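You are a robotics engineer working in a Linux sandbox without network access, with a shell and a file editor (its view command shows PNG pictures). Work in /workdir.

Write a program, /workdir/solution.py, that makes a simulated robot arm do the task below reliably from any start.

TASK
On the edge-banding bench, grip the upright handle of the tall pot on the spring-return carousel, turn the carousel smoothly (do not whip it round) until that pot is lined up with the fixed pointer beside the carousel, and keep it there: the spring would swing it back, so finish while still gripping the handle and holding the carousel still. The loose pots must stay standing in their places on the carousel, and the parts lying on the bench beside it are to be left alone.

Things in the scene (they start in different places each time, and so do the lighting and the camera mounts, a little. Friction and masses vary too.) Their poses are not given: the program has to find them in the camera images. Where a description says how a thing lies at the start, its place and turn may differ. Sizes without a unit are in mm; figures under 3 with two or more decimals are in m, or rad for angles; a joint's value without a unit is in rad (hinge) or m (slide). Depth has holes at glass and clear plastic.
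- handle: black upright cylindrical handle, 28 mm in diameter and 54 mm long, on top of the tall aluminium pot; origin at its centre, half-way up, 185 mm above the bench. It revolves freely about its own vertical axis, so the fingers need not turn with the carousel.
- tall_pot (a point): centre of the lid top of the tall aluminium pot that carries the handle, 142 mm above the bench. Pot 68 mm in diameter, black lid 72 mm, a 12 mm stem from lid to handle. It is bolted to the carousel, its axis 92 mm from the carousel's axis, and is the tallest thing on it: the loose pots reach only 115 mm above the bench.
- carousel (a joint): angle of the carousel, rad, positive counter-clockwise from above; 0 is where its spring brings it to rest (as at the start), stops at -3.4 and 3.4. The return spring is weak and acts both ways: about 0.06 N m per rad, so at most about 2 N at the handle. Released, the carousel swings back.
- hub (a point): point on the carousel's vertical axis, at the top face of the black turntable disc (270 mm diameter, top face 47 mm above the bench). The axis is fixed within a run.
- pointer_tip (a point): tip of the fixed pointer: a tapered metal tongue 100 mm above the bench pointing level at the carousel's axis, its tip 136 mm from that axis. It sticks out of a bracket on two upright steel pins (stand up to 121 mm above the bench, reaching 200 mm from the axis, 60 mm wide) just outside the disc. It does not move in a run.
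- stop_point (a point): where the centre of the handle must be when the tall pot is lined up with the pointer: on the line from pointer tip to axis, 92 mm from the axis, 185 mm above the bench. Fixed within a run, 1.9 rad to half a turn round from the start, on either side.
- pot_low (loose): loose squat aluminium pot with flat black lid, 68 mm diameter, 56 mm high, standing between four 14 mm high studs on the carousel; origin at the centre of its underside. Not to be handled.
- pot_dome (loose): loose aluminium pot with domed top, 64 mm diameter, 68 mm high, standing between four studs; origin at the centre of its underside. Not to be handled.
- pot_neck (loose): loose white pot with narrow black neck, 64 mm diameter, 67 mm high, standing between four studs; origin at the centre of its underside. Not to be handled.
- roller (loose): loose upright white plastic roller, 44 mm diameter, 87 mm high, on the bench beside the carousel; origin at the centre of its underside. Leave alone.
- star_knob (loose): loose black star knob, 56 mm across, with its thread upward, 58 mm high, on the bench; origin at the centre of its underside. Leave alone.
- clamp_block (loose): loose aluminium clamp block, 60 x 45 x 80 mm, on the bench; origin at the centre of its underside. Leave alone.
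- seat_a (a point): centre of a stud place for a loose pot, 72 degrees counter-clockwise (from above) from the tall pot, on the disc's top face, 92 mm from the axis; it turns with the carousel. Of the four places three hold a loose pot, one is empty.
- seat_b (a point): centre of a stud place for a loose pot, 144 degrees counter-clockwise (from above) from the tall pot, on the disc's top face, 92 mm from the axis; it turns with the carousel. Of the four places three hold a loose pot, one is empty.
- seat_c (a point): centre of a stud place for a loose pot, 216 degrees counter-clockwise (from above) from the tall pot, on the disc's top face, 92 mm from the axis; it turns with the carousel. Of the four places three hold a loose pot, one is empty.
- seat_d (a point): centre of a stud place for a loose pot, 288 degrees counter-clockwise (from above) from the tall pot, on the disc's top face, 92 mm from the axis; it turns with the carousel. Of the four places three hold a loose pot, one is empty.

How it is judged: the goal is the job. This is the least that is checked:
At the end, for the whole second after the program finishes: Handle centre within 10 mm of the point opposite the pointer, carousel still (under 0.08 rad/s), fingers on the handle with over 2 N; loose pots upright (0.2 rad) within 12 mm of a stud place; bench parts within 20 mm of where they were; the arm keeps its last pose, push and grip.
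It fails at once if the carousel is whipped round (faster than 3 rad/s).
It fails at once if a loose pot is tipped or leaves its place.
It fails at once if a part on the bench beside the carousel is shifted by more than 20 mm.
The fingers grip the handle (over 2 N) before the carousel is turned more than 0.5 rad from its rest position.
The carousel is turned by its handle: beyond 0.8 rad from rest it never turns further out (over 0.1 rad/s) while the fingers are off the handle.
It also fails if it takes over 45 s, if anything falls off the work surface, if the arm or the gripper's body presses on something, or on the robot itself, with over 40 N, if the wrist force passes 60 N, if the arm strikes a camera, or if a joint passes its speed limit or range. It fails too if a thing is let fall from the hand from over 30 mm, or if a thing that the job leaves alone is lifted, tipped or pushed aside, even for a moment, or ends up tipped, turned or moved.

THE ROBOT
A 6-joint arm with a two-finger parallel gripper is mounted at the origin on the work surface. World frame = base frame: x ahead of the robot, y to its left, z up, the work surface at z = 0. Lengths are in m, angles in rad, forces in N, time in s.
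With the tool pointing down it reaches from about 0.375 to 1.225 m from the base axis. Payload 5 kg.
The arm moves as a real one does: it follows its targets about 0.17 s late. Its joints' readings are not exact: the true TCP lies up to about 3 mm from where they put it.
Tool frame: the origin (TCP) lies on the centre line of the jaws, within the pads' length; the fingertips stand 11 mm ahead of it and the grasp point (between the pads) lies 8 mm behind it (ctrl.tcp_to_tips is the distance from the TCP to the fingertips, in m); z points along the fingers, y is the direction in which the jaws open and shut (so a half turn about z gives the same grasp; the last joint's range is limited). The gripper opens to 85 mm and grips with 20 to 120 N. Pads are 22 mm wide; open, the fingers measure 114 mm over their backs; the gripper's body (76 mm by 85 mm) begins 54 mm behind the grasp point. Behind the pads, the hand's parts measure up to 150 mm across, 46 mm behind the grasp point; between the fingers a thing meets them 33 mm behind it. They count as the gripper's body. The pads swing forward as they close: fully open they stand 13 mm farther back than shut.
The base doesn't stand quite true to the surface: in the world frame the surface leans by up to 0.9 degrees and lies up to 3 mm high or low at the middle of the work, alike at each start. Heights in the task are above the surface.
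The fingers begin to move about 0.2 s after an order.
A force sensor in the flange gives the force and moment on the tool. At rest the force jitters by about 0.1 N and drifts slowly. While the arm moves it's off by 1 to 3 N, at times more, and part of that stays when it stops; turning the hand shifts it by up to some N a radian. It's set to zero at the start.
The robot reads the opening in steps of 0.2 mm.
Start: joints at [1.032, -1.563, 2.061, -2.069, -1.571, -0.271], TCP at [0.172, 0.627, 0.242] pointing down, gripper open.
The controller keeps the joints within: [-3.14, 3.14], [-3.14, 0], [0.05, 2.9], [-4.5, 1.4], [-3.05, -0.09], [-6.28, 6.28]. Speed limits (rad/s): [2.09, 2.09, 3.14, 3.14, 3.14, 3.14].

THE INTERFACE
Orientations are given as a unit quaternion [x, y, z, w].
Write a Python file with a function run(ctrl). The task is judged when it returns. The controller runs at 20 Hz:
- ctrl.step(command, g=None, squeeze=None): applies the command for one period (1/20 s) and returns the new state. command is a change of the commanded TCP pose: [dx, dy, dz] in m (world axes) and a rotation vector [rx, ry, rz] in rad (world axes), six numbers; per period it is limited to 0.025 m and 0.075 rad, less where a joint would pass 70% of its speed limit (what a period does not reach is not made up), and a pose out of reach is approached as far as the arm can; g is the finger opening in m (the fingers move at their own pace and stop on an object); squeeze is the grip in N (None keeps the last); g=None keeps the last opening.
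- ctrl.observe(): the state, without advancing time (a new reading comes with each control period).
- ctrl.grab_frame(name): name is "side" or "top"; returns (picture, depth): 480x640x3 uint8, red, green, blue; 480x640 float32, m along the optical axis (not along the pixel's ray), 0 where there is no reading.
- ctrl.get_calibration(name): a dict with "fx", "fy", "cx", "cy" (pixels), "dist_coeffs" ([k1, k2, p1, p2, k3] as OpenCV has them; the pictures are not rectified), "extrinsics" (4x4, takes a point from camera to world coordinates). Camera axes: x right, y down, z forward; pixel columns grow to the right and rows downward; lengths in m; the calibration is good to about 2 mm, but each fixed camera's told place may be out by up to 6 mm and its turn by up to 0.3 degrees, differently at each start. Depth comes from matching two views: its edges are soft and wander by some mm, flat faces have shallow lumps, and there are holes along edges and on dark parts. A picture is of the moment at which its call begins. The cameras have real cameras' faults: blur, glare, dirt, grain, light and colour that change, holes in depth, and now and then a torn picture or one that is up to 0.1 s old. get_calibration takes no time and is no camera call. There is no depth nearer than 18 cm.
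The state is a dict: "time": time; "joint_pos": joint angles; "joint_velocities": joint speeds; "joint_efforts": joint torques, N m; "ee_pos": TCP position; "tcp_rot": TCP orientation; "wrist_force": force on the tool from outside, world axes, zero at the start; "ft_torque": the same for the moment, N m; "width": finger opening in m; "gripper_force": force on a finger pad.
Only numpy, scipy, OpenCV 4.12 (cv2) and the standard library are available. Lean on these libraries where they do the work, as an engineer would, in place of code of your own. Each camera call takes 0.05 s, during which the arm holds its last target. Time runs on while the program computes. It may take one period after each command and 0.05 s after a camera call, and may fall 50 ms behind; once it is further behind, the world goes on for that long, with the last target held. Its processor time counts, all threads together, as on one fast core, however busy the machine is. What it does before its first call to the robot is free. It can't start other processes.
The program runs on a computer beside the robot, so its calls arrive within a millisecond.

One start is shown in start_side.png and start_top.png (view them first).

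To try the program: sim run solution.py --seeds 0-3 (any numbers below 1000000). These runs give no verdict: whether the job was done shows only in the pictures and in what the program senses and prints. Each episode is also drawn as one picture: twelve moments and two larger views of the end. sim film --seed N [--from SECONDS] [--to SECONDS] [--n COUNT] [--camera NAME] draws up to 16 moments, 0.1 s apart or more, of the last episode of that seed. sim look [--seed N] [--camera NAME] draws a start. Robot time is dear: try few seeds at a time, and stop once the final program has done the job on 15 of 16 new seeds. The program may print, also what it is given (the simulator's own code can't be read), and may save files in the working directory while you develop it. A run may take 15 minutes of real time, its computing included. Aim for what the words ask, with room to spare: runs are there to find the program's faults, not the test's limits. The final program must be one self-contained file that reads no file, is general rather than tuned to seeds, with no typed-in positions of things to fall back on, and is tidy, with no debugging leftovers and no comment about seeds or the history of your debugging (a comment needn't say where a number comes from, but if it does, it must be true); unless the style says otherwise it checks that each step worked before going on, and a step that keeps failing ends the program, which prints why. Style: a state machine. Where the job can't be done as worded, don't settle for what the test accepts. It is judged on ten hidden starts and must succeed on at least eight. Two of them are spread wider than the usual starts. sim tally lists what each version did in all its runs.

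View /workdir/start_side.png

View /workdir/start_top.png

```bash
cd /workdir; ls -la; sim --help; python3 -c "import matplotlib; print(matplotlib.__version__)"; nproc
```

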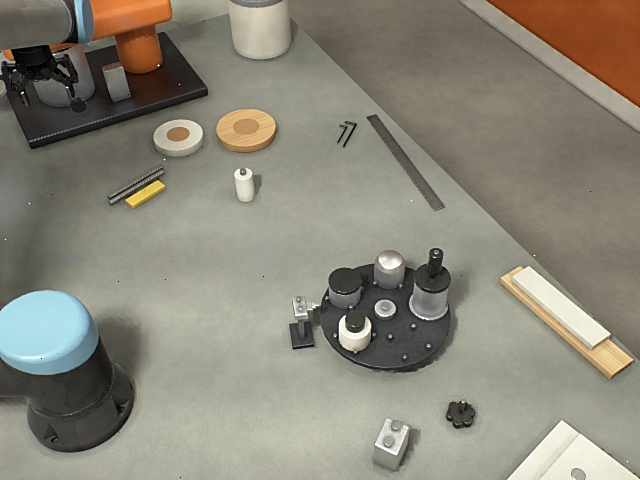

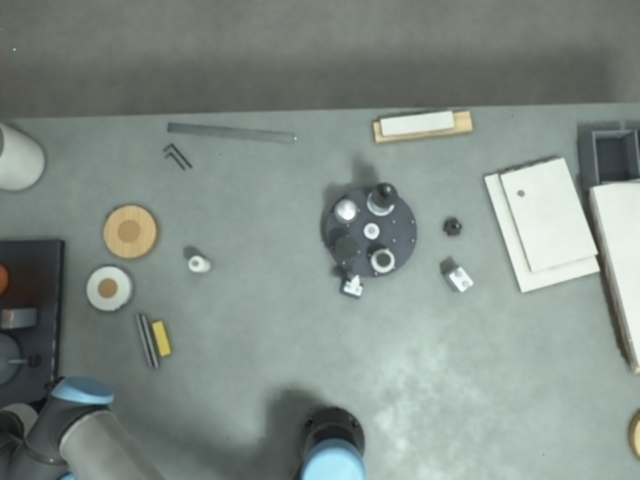

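```text
total 692
drwxr-xr-x  3 agent agent   4096 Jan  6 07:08 .
drwxr-xr-x 23 root  root    4096 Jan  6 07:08 ..
drwxr-xr-x  2 agent agent   4096 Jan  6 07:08 pics
-rw-r--r--  1 agent agent 401643 Jan  1  1970 start_side.png
-rw-r--r--  1 agent agent 289453 Jan  1  1970 start_top.png
usage: sim [-h] {run,look,film,tally} ...

positional arguments:
  {run,look,film,tally}

options:
  -h, --help            show this help message and exit
4
Traceback (most recent call last):
  File "<string>", line 1, in <module>
    import matplotlib; print(matplotlib.__version__)
    ^^^^^^^^^^^^^^^^^
ModuleNotFoundError: No module named 'matplotlib'
```

```bash
cd /workdir; sim run --help; sim look --help; mkdir -p data; cat > cap.py <<'E'
import numpy as np, pickle, time, os
def run(ctrl):
    d={'state':ctrl.observe()}
    for n in ('side','top'):
        d[n+'_cal']=ctrl.get_calibration(n)
        d[n]=[ctrl.grab_frame(n) for _ in range(6)]
    k=len(os.listdir('data'))
    pickle.dump(d,open('data/c%d_%d.pkl'%(k,os.getpid()),'wb'))
    print(k,d['state'],d['side_cal'],d['top_cal'], ctrl.tcp_to_tips,[a for a in dir(ctrl) if a[0]!='_'])
E
sim run cap.py --seeds 0-3; ls data pics
```

```text
usage: sim run [-h] [--seeds SEEDS] [--film] program

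positional arguments:
  program

options:
  -h, --help     show this help message and exit
  --seeds SEEDS
  --film
usage: sim look [-h] [--seed SEED] [--camera CAMERA]

options:
  -h, --help       show this help message and exit
  --seed SEED
  --camera CAMERA
seed 0: ran (1.9 s)
  peaks (forces smoothed over 0.04 s; joint_speed as a share of its limit): {'wrist_N': 0.06, 'joint_speed': 0.0}
  printed:
    1 {'time': 0.0, 'joint_pos': array([ 1.03199725, -1.56330131,  2.06120511, -2.06879889, -1.57080028,
           -0.27100702]), 'joint_velocities': array([ 1.60981017e-03, -1.21404499e-03, -3.30696992e-03, -2.34433028e-03,
           -3.10093479e-03, -9.85037855e-06]), 'joint_efforts': array([ 2.83337445e-01, -4.26942855e+01, -4.13192283e+01, -4.11183519e+00,
            2.48612155e-03,  4.91853151e-03]), 'ee_pos': array([0.17200742, 0.6268442 , 0.24234366]), 'tcp_rot': array([ 7.95173826e-01,  6.06381549e-01,  4.65831649e-05, -1.65040387e-05]), 'wrist_force': array([0., 0., 0.]), 'ft_torque': array([-3.58394091e-05, -5.04271936e-04,  3.05039338e-04]), 'gripper_force': 0.0, 'width': 0.0855} {'fx': 707.3, 'fy': 707.3, 'cx': 329.0, 'cy': 248.4, 'dist_coeffs': array([0.0956, 0.    , 0.    , 0.    , 0.    ]), 'extrinsics': array([[ 0.8767942 , -0.34690348,  0.33300137,  0.08696255],
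           [-0.48077553, -0.64583214,  0.59308999, -0.85905484],
           [ 0.009318  , -0.68011677, -0.73304458,  1.18131292],
           [ 0.        ,  0.        ,  0.        ,  1.        ]])} {'fx': 425.88, 'fy': 425.88, 'cx': 319.5, 'cy': 239.5, 'dist_coeffs': array([-0.05,  0.06,  0.  ,  0.  ,  0.  ]), 'extrinsics': array([[-0.00734502, -0.99233411,  0.12336561,  0.42625479],
           [-0.99997143,  0.00706829, -0.00268069, -0.00285494],
           [ 0.00178816, -0.12338178, -0.99235767,  1.25911332],
           [ 0.        ,  0.        ,  0.        ,  1.        ]])} 0.011 ['MotionError', 'get_calibration', 'grab_frame', 'observe', 'step', 'tcp_to_tips']
seed 1: ran (1.9 s)
  peaks (forces smoothed over 0.04 s; joint_speed as a share of its limit): {'wrist_N': 0.06, 'joint_speed': 0.0}
  printed:
    0 {'time': 0.0, 'joint_pos': array([ 1.03200059, -1.56329825,  2.06120045, -2.06880222, -1.57079934,
           -0.27099819]), 'joint_velocities': array([-0.00086215,  0.00052851, -0.00277974, -0.00100536,  0.00377776,
            0.0031092 ]), 'joint_efforts': array([ 2.86008378e-01, -4.27104366e+01, -4.13131323e+01, -4.11000605e+00,
            1.60966019e-02,  1.14615870e-02]), 'ee_pos': array([0.17200699, 0.62684807, 0.24234503]), 'tcp_rot': array([ 7.95175492e-01,  6.06379364e-01,  4.86931071e-05, -1.78565299e-05]), 'wrist_force': array([0., 0., 0.]), 'ft_torque': array([0.0058448 , 0.00389631, 0.00220238]), 'gripper_force': 0.0, 'width': 0.0855} {'fx': 707.3, 'fy': 707.3, 'cx': 329.0, 'cy': 248.4, 'dist_coeffs': array([0.0956, 0.    , 0.    , 0.    , 0.    ]), 'extrinsics': array([[ 0.86350028, -0.38113979,  0.33030248,  0.08645588],
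           [-0.50414347, -0.63362245,  0.58682361, -0.84472768],
           [-0.01437476, -0.67324219, -0.7392823 ,  1.19573061],
           [ 0.        ,  0.        ,  0.        ,  1.        ]])} {'fx': 425.88, 'fy': 425.88, 'cx': 319.5, 'cy': 239.5, 'dist_coeffs': array([-0.05,  0.06,  0.  ,  0.  ,  0.  ]), 'extrinsics': array([[-2.00192952e-02, -9.90975168e-01,  1.32542237e-01,
             4.08641827e-01],
           [-9.99793319e-01,  2.03121415e-02,  8.57614992e-04,
             7.71504937e-03],
           [-3.54209182e-03, -1.32497674e-01, -9.91176987e-01,
             1.28008465e+00],
           [ 0.00000000e+00,  0.00000000e+00,  0.00000000e+00,
             1.00000000e+00]])} 0.011 ['MotionError', 'get_calibration', 'grab_frame', 'observe', 'step', 'tcp_to_tips']
seed 2: ran (1.9 s)
  peaks (forces smoothed over 0.04 s; joint_speed as a share of its limit): {'wrist_N': 0.06, 'joint_speed': 0.0}
  printed:
    3 {'time': 0.0, 'joint_pos': array([ 1.03200509, -1.56329813,  2.0612026 , -2.0687992 , -1.57080297,
           -0.27099551]), 'joint_velocities': array([-0.00130792, -0.00170332,  0.00254597,  0.00043315,  0.00204567,
           -0.00263831]), 'joint_efforts': array([ 2.83381692e-01, -4.27212936e+01, -4.13197096e+01, -4.11208073e+00,
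            3.60372457e-03, -8.88035631e-03]), 'ee_pos': array([0.17200401, 0.62684659, 0.24234327]), 'tcp_rot': array([ 7.95174942e-01,  6.06380087e-01,  4.69183010e-05, -1.51895096e-05]), 'wrist_force': array([0., 0., 0.]), 'ft_torque': array([-8.97242880e-05,  8.49121525e-04,  6.40316982e-04]), 'gripper_force': 0.0, 'width': 0.0855} {'fx': 707.3, 'fy': 707.3, 'cx': 329.0, 'cy': 248.4, 'dist_coeffs': array([0.0956, 0.    , 0.    , 0.    , 0.    ]), 'extrinsics': array([[ 0.86574238, -0.36591261,  0.34146464,  0.08261866],
           [-0.50030549, -0.65123734,  0.57059998, -0.84079909],
           [ 0.01358479, -0.66482922, -0.74687185,  1.2174685 ],
           [ 0.        ,  0.        ,  0.        ,  1.        ]])} {'fx': 425.88, 'fy': 425.88, 'cx': 319.5, 'cy': 239.5, 'dist_coeffs': array([-0.05,  0.06,  0.  ,  0.  ,  0.  ]), 'extrinsics': array([[ 0.01438641, -0.99166618,  0.12802816,  0.42004405],
           [-0.99954466, -0.01765944, -0.02446662,  0.02466971],
           [ 0.02652362, -0.12761787, -0.9914687 ,  1.28545421],
           [ 0.        ,  0.        ,  0.        ,  1.        ]])} 0.011 ['MotionError', 'get_calibration', 'grab_frame', 'observe', 'step', 'tcp_to_tips']
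seed 3: ran (1.9 s)
  peaks (forces smoothed over 0.04 s; joint_speed as a share of its limit): {'wrist_N': 0.06, 'joint_speed': 0.0}
  printed:
    2 {'time': 0.0, 'joint_pos': array([ 1.03200185, -1.56329873,  2.06119927, -2.06879958, -1.57079484,
           -0.27099995]), 'joint_velocities': array([-0.00189661,  0.00168442,  0.00066399,  0.00114473, -0.0008265 ,
           -0.00179886]), 'joint_efforts': array([ 2.73072978e-01, -4.27395343e+01, -4.13224844e+01, -4.09826254e+00,
            9.41586961e-03, -1.77447302e-03]), 'ee_pos': array([0.17200507, 0.62684884, 0.24234576]), 'tcp_rot': array([ 7.95174578e-01,  6.06380564e-01,  4.74128394e-05, -1.97657167e-05]), 'wrist_force': array([0., 0., 0.]), 'ft_torque': array([-0.00460129,  0.00072069,  0.00350768]), 'gripper_force': 0.0, 'width': 0.0855} {'fx': 707.3, 'fy': 707.3, 'cx': 329.0, 'cy': 248.4, 'dist_coeffs': array([0.0956, 0.    , 0.    , 0.    , 0.    ]), 'extrinsics': array([[ 0.86753727, -0.35838422,  0.34487656,  0.0665057 ],
           [-0.49717254, -0.64450201,  0.58089295, -0.83520057],
           [ 0.01409077, -0.67540944, -0.73730831,  1.18190728],
           [ 0.        ,  0.        ,  0.        ,  1.        ]])} {'fx': 425.88, 'fy': 425.88, 'cx': 319.5, 'cy': 239.5, 'dist_coeffs': array([-0.05,  0.06,  0.  ,  0.  ,  0.  ]), 'extrinsics': array([[ 0.02337782, -0.99493037,  0.09781118,  0.43306897],
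           [-0.99969477, -0.022483  ,  0.01024074,  0.00787134],
           [-0.00798973, -0.09802074, -0.9951523 ,  1.28642879],
           [ 0.        ,  0.        ,  0.        ,  1.        ]])} 0.011 ['MotionError', 'get_calibration', 'grab_frame', 'observe', 'step', 'tcp_to_tips']
4 run
data:
c0_863.pkl
c1_862.pkl
c2_866.pkl
c3_864.pkl

pics:
```

```bash
cd /workdir; sed -i 's/^    print.*/    print(os.getpid())/' cap.py; sim run cap.py --seeds 4-15 | grep -v peaks | tr '\n' ' '; cat > viz.py <<'E'
import numpy as np, pickle, cv2, glob,sys
def cloud(dep,cal):
    K=np.array([[cal['fx'],0,cal['cx']],[0,cal['fy'],cal['cy']],[0,0,1]])
    uv=np.stack(np.meshgrid(np.arange(640),np.arange(480)),-1).reshape(-1,1,2).astype(np.float32)
    n=cv2.undistortPoints(uv,K,cal['dist_coeffs']).reshape(480,640,2)
    P=np.dstack([n,np.ones((480,640))])*dep[...,None]
    T=cal['extrinsics']; return P@T[:3,:3].T+T[:3,3]
fs=sorted(glob.glob('data/*.pkl'),key=lambda f:int(f.split('_')[1][:-4]))
if __name__=='__main__':
  for cam in('side','top'):
    ims=[cv2.resize(pickle.load(open(f,'rb'))[cam][0][0],(480,360),interpolation=cv2.INTER_AREA) for f in fs]
    cv2.imwrite(cam+'_all.png',np.vstack([np.hstack(ims[i:i+4]) for i in range(0,16,4)])[...,::-1])
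E
python3 viz.py
```

View /workdir/side_all.png

View /workdir/top_all.png

```text
seed 4: ran (1.9 s)   printed:     3598 seed 5: ran (1.9 s)   printed:     3603 seed 6: ran (1.9 s)   printed:     3601 seed 7: ran (1.9 s)   printed:     3602 seed 8: ran (1.9 s)   printed:     6387 seed 9: ran (1.9 s)   printed:     6417 seed 10: ran (1.9 s)   printed:     6420 seed 11: ran (1.9 s)   printed:     6423 seed 12: ran (1.9 s)   printed:     8730 seed 13: ran (1.9 s)   printed:     8958 seed 14: ran (1.9 s)   printed:     8989 seed 15: ran (1.9 s)   printed:     9061 12 run
```

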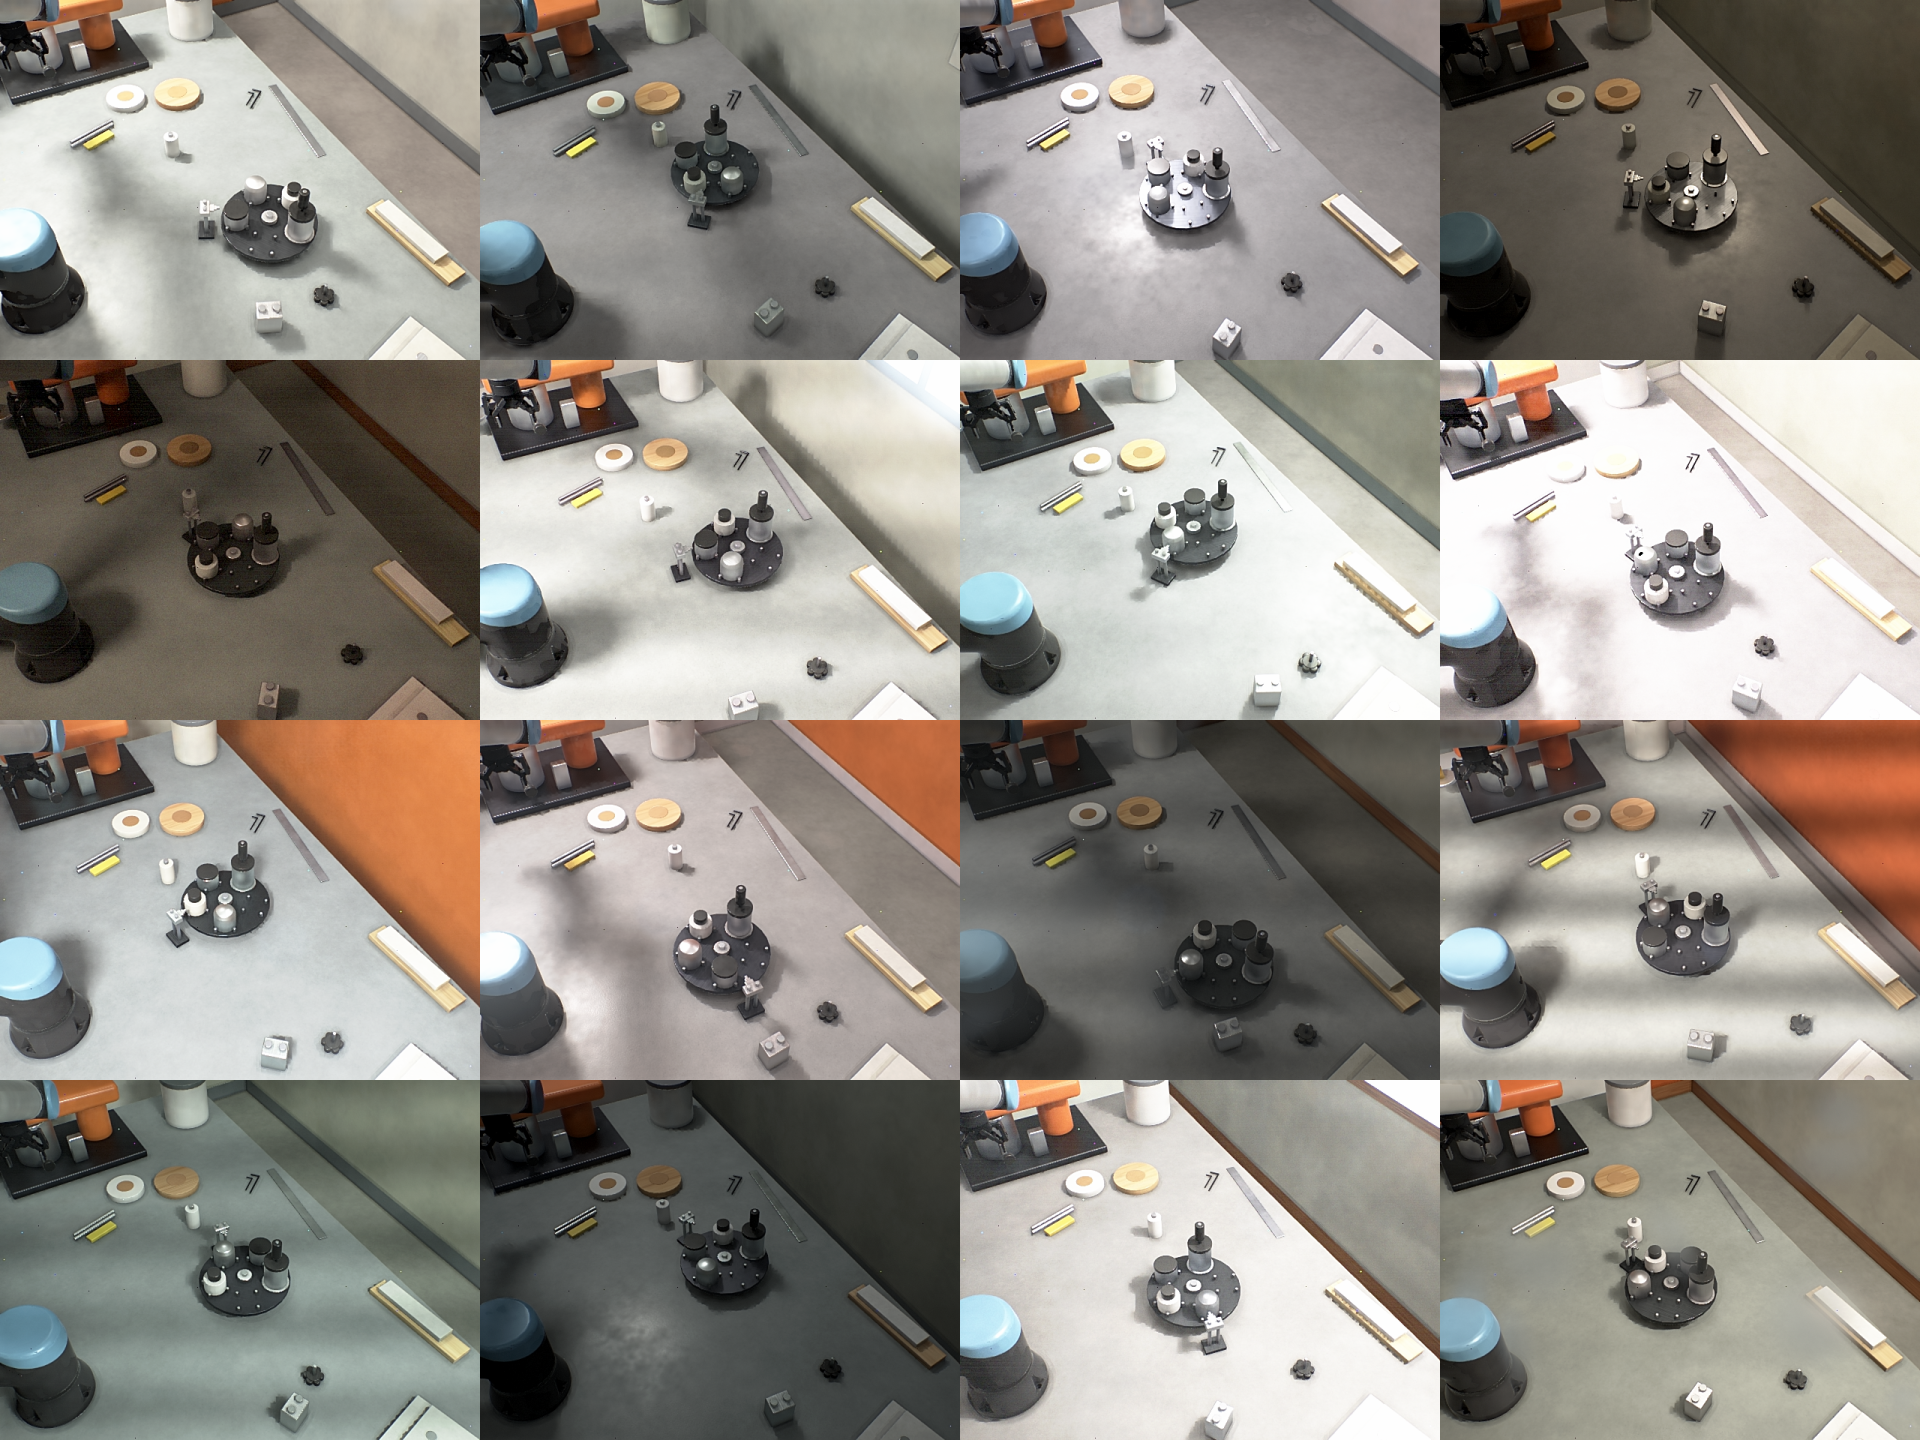

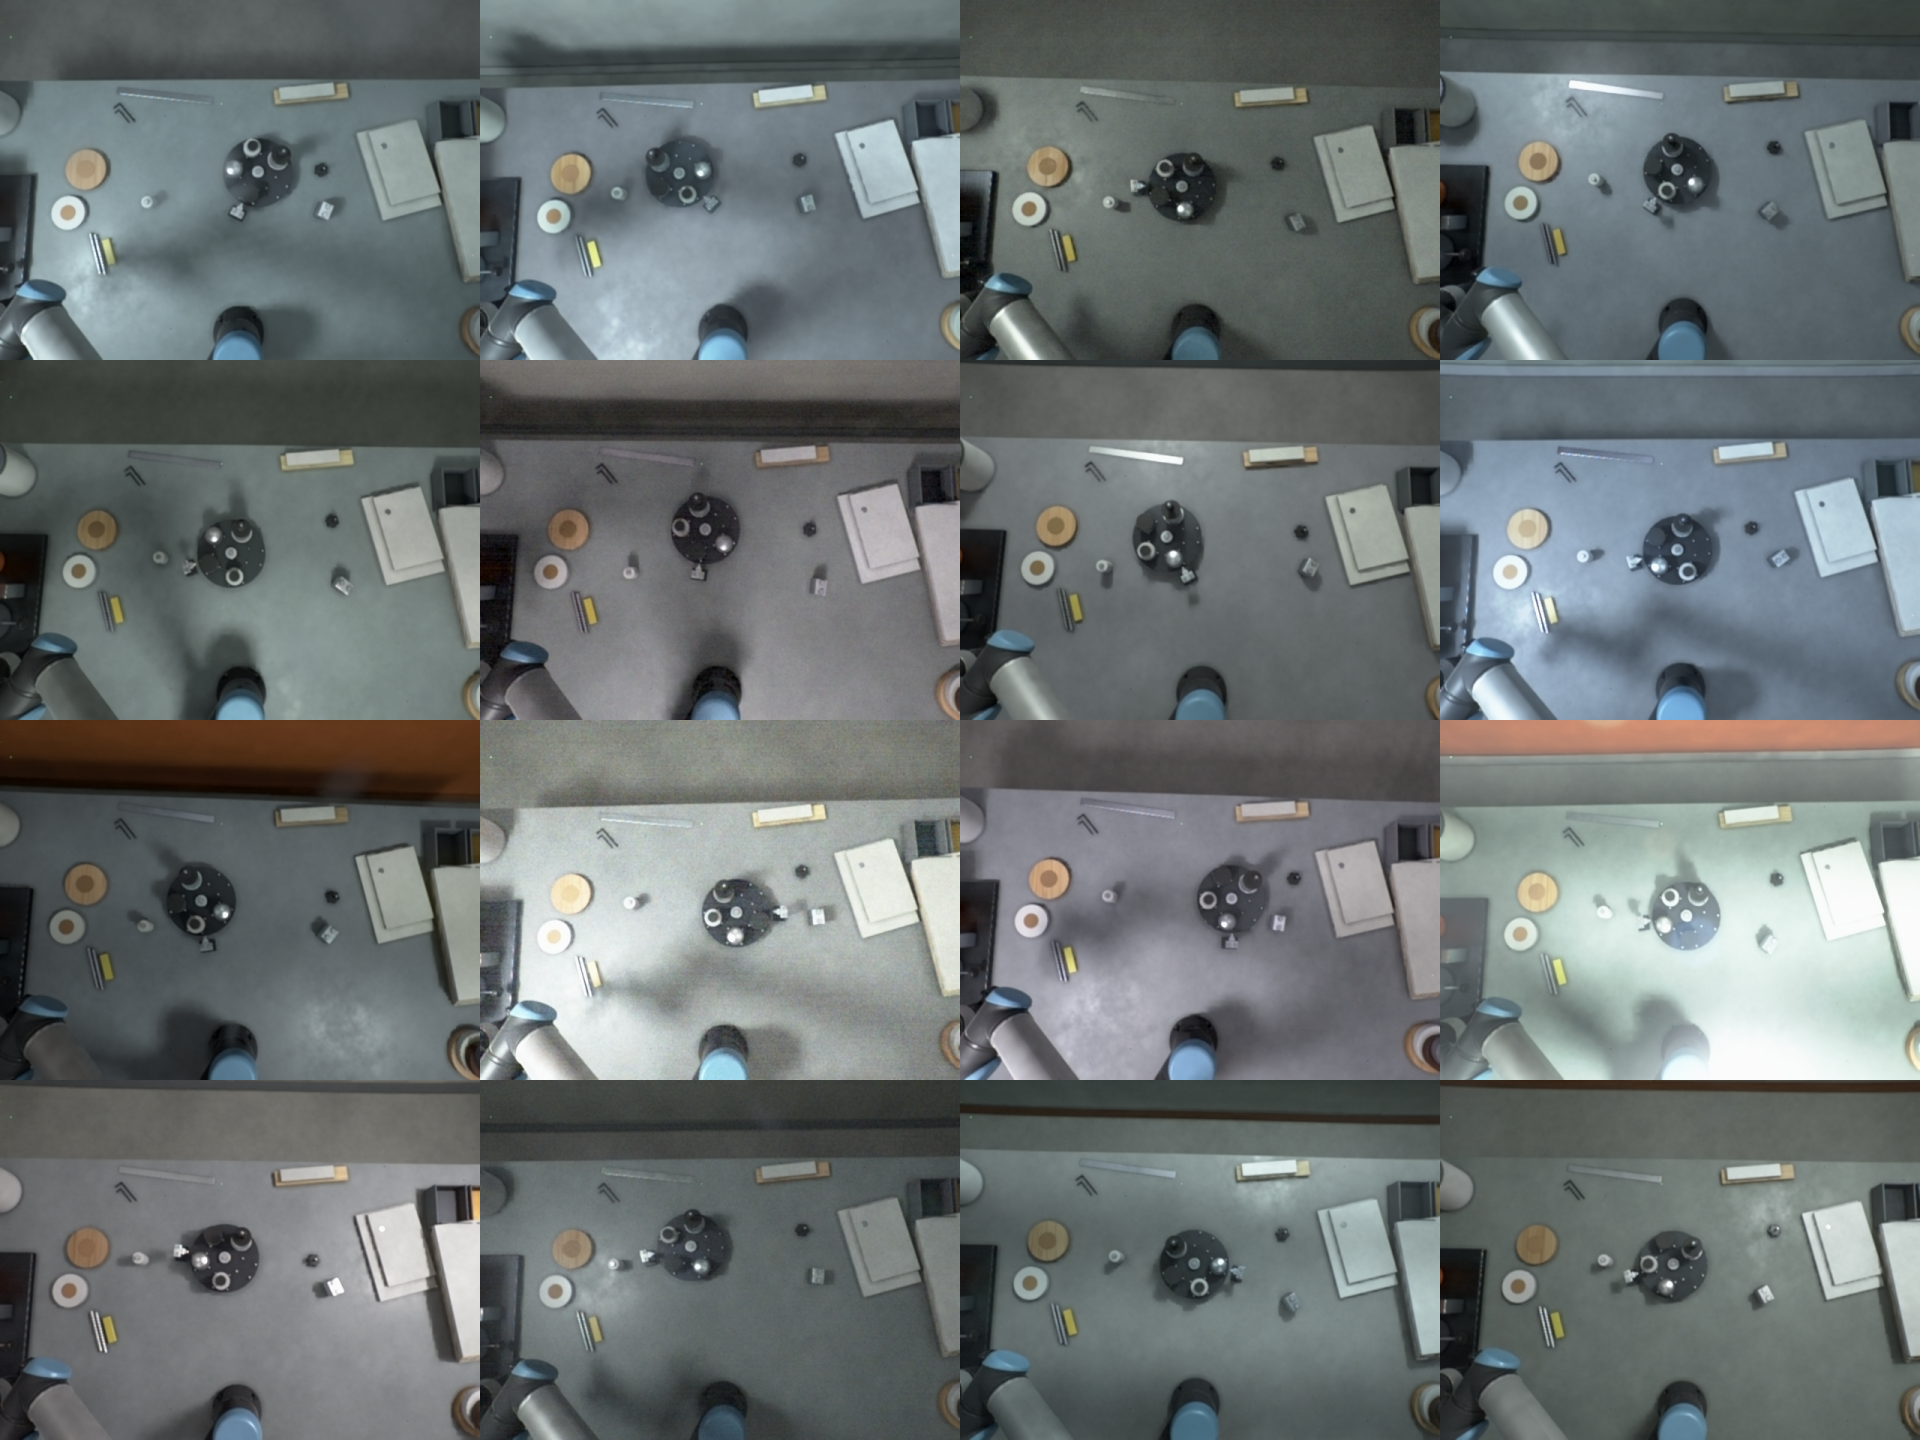

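```bash
cd /workdir; cat > viz2.py <<'E'
from viz import *
import warnings; warnings.simplefilter('ignore')
rows=[]
for i in map(int,sys.argv[1:]):
    d=pickle.load(open(fs[i],'rb')); row=[]
    for cam in('side','top'):
        D=np.array([f[1] for f in d[cam]]); D[D==0]=np.nan
        dep=np.nanmedian(D,0); P=cloud(dep,d[cam+'_cal'])
        m=(P[...,0]>.35)&(P[...,0]<.8)&(abs(P[...,1])<.25)&(P[...,2]>.04)
        v,u=np.nonzero(m); u,v=int(np.median(u)),int(np.median(v)); h=120 if cam=='side' else 80
        print(cam,'temporal sd',np.nanmedian(np.nanstd(D,0)[m]))
        z=cv2.applyColorMap(np.clip(np.nan_to_num(P[...,2]+.01)/.23*255,0,255).astype(np.uint8),cv2.COLORMAP_TURBO); z[np.isnan(dep)]=255
        im=np.mean([f[0] for f in d[cam]],0).astype(np.uint8)[...,::-1]
        row+=[cv2.resize(a[v-h:v+h,u-h:u+h],(480,480),interpolation=cv2.INTER_NEAREST) for a in(im,z)]
    rows.append(np.hstack(row))
cv2.imwrite('v.png',np.vstack(rows))
E
python3 viz2.py 0 4 7 10
```

View /workdir/v.png

```text
side temporal sd 0.003719757
top temporal sd 0.0026061398
side temporal sd 0.0037421535
top temporal sd 0.0031899528
side temporal sd 0.0037013618
top temporal sd 0.0025940782
side temporal sd 0.003356488
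top temporal sd 0.0027059661
```

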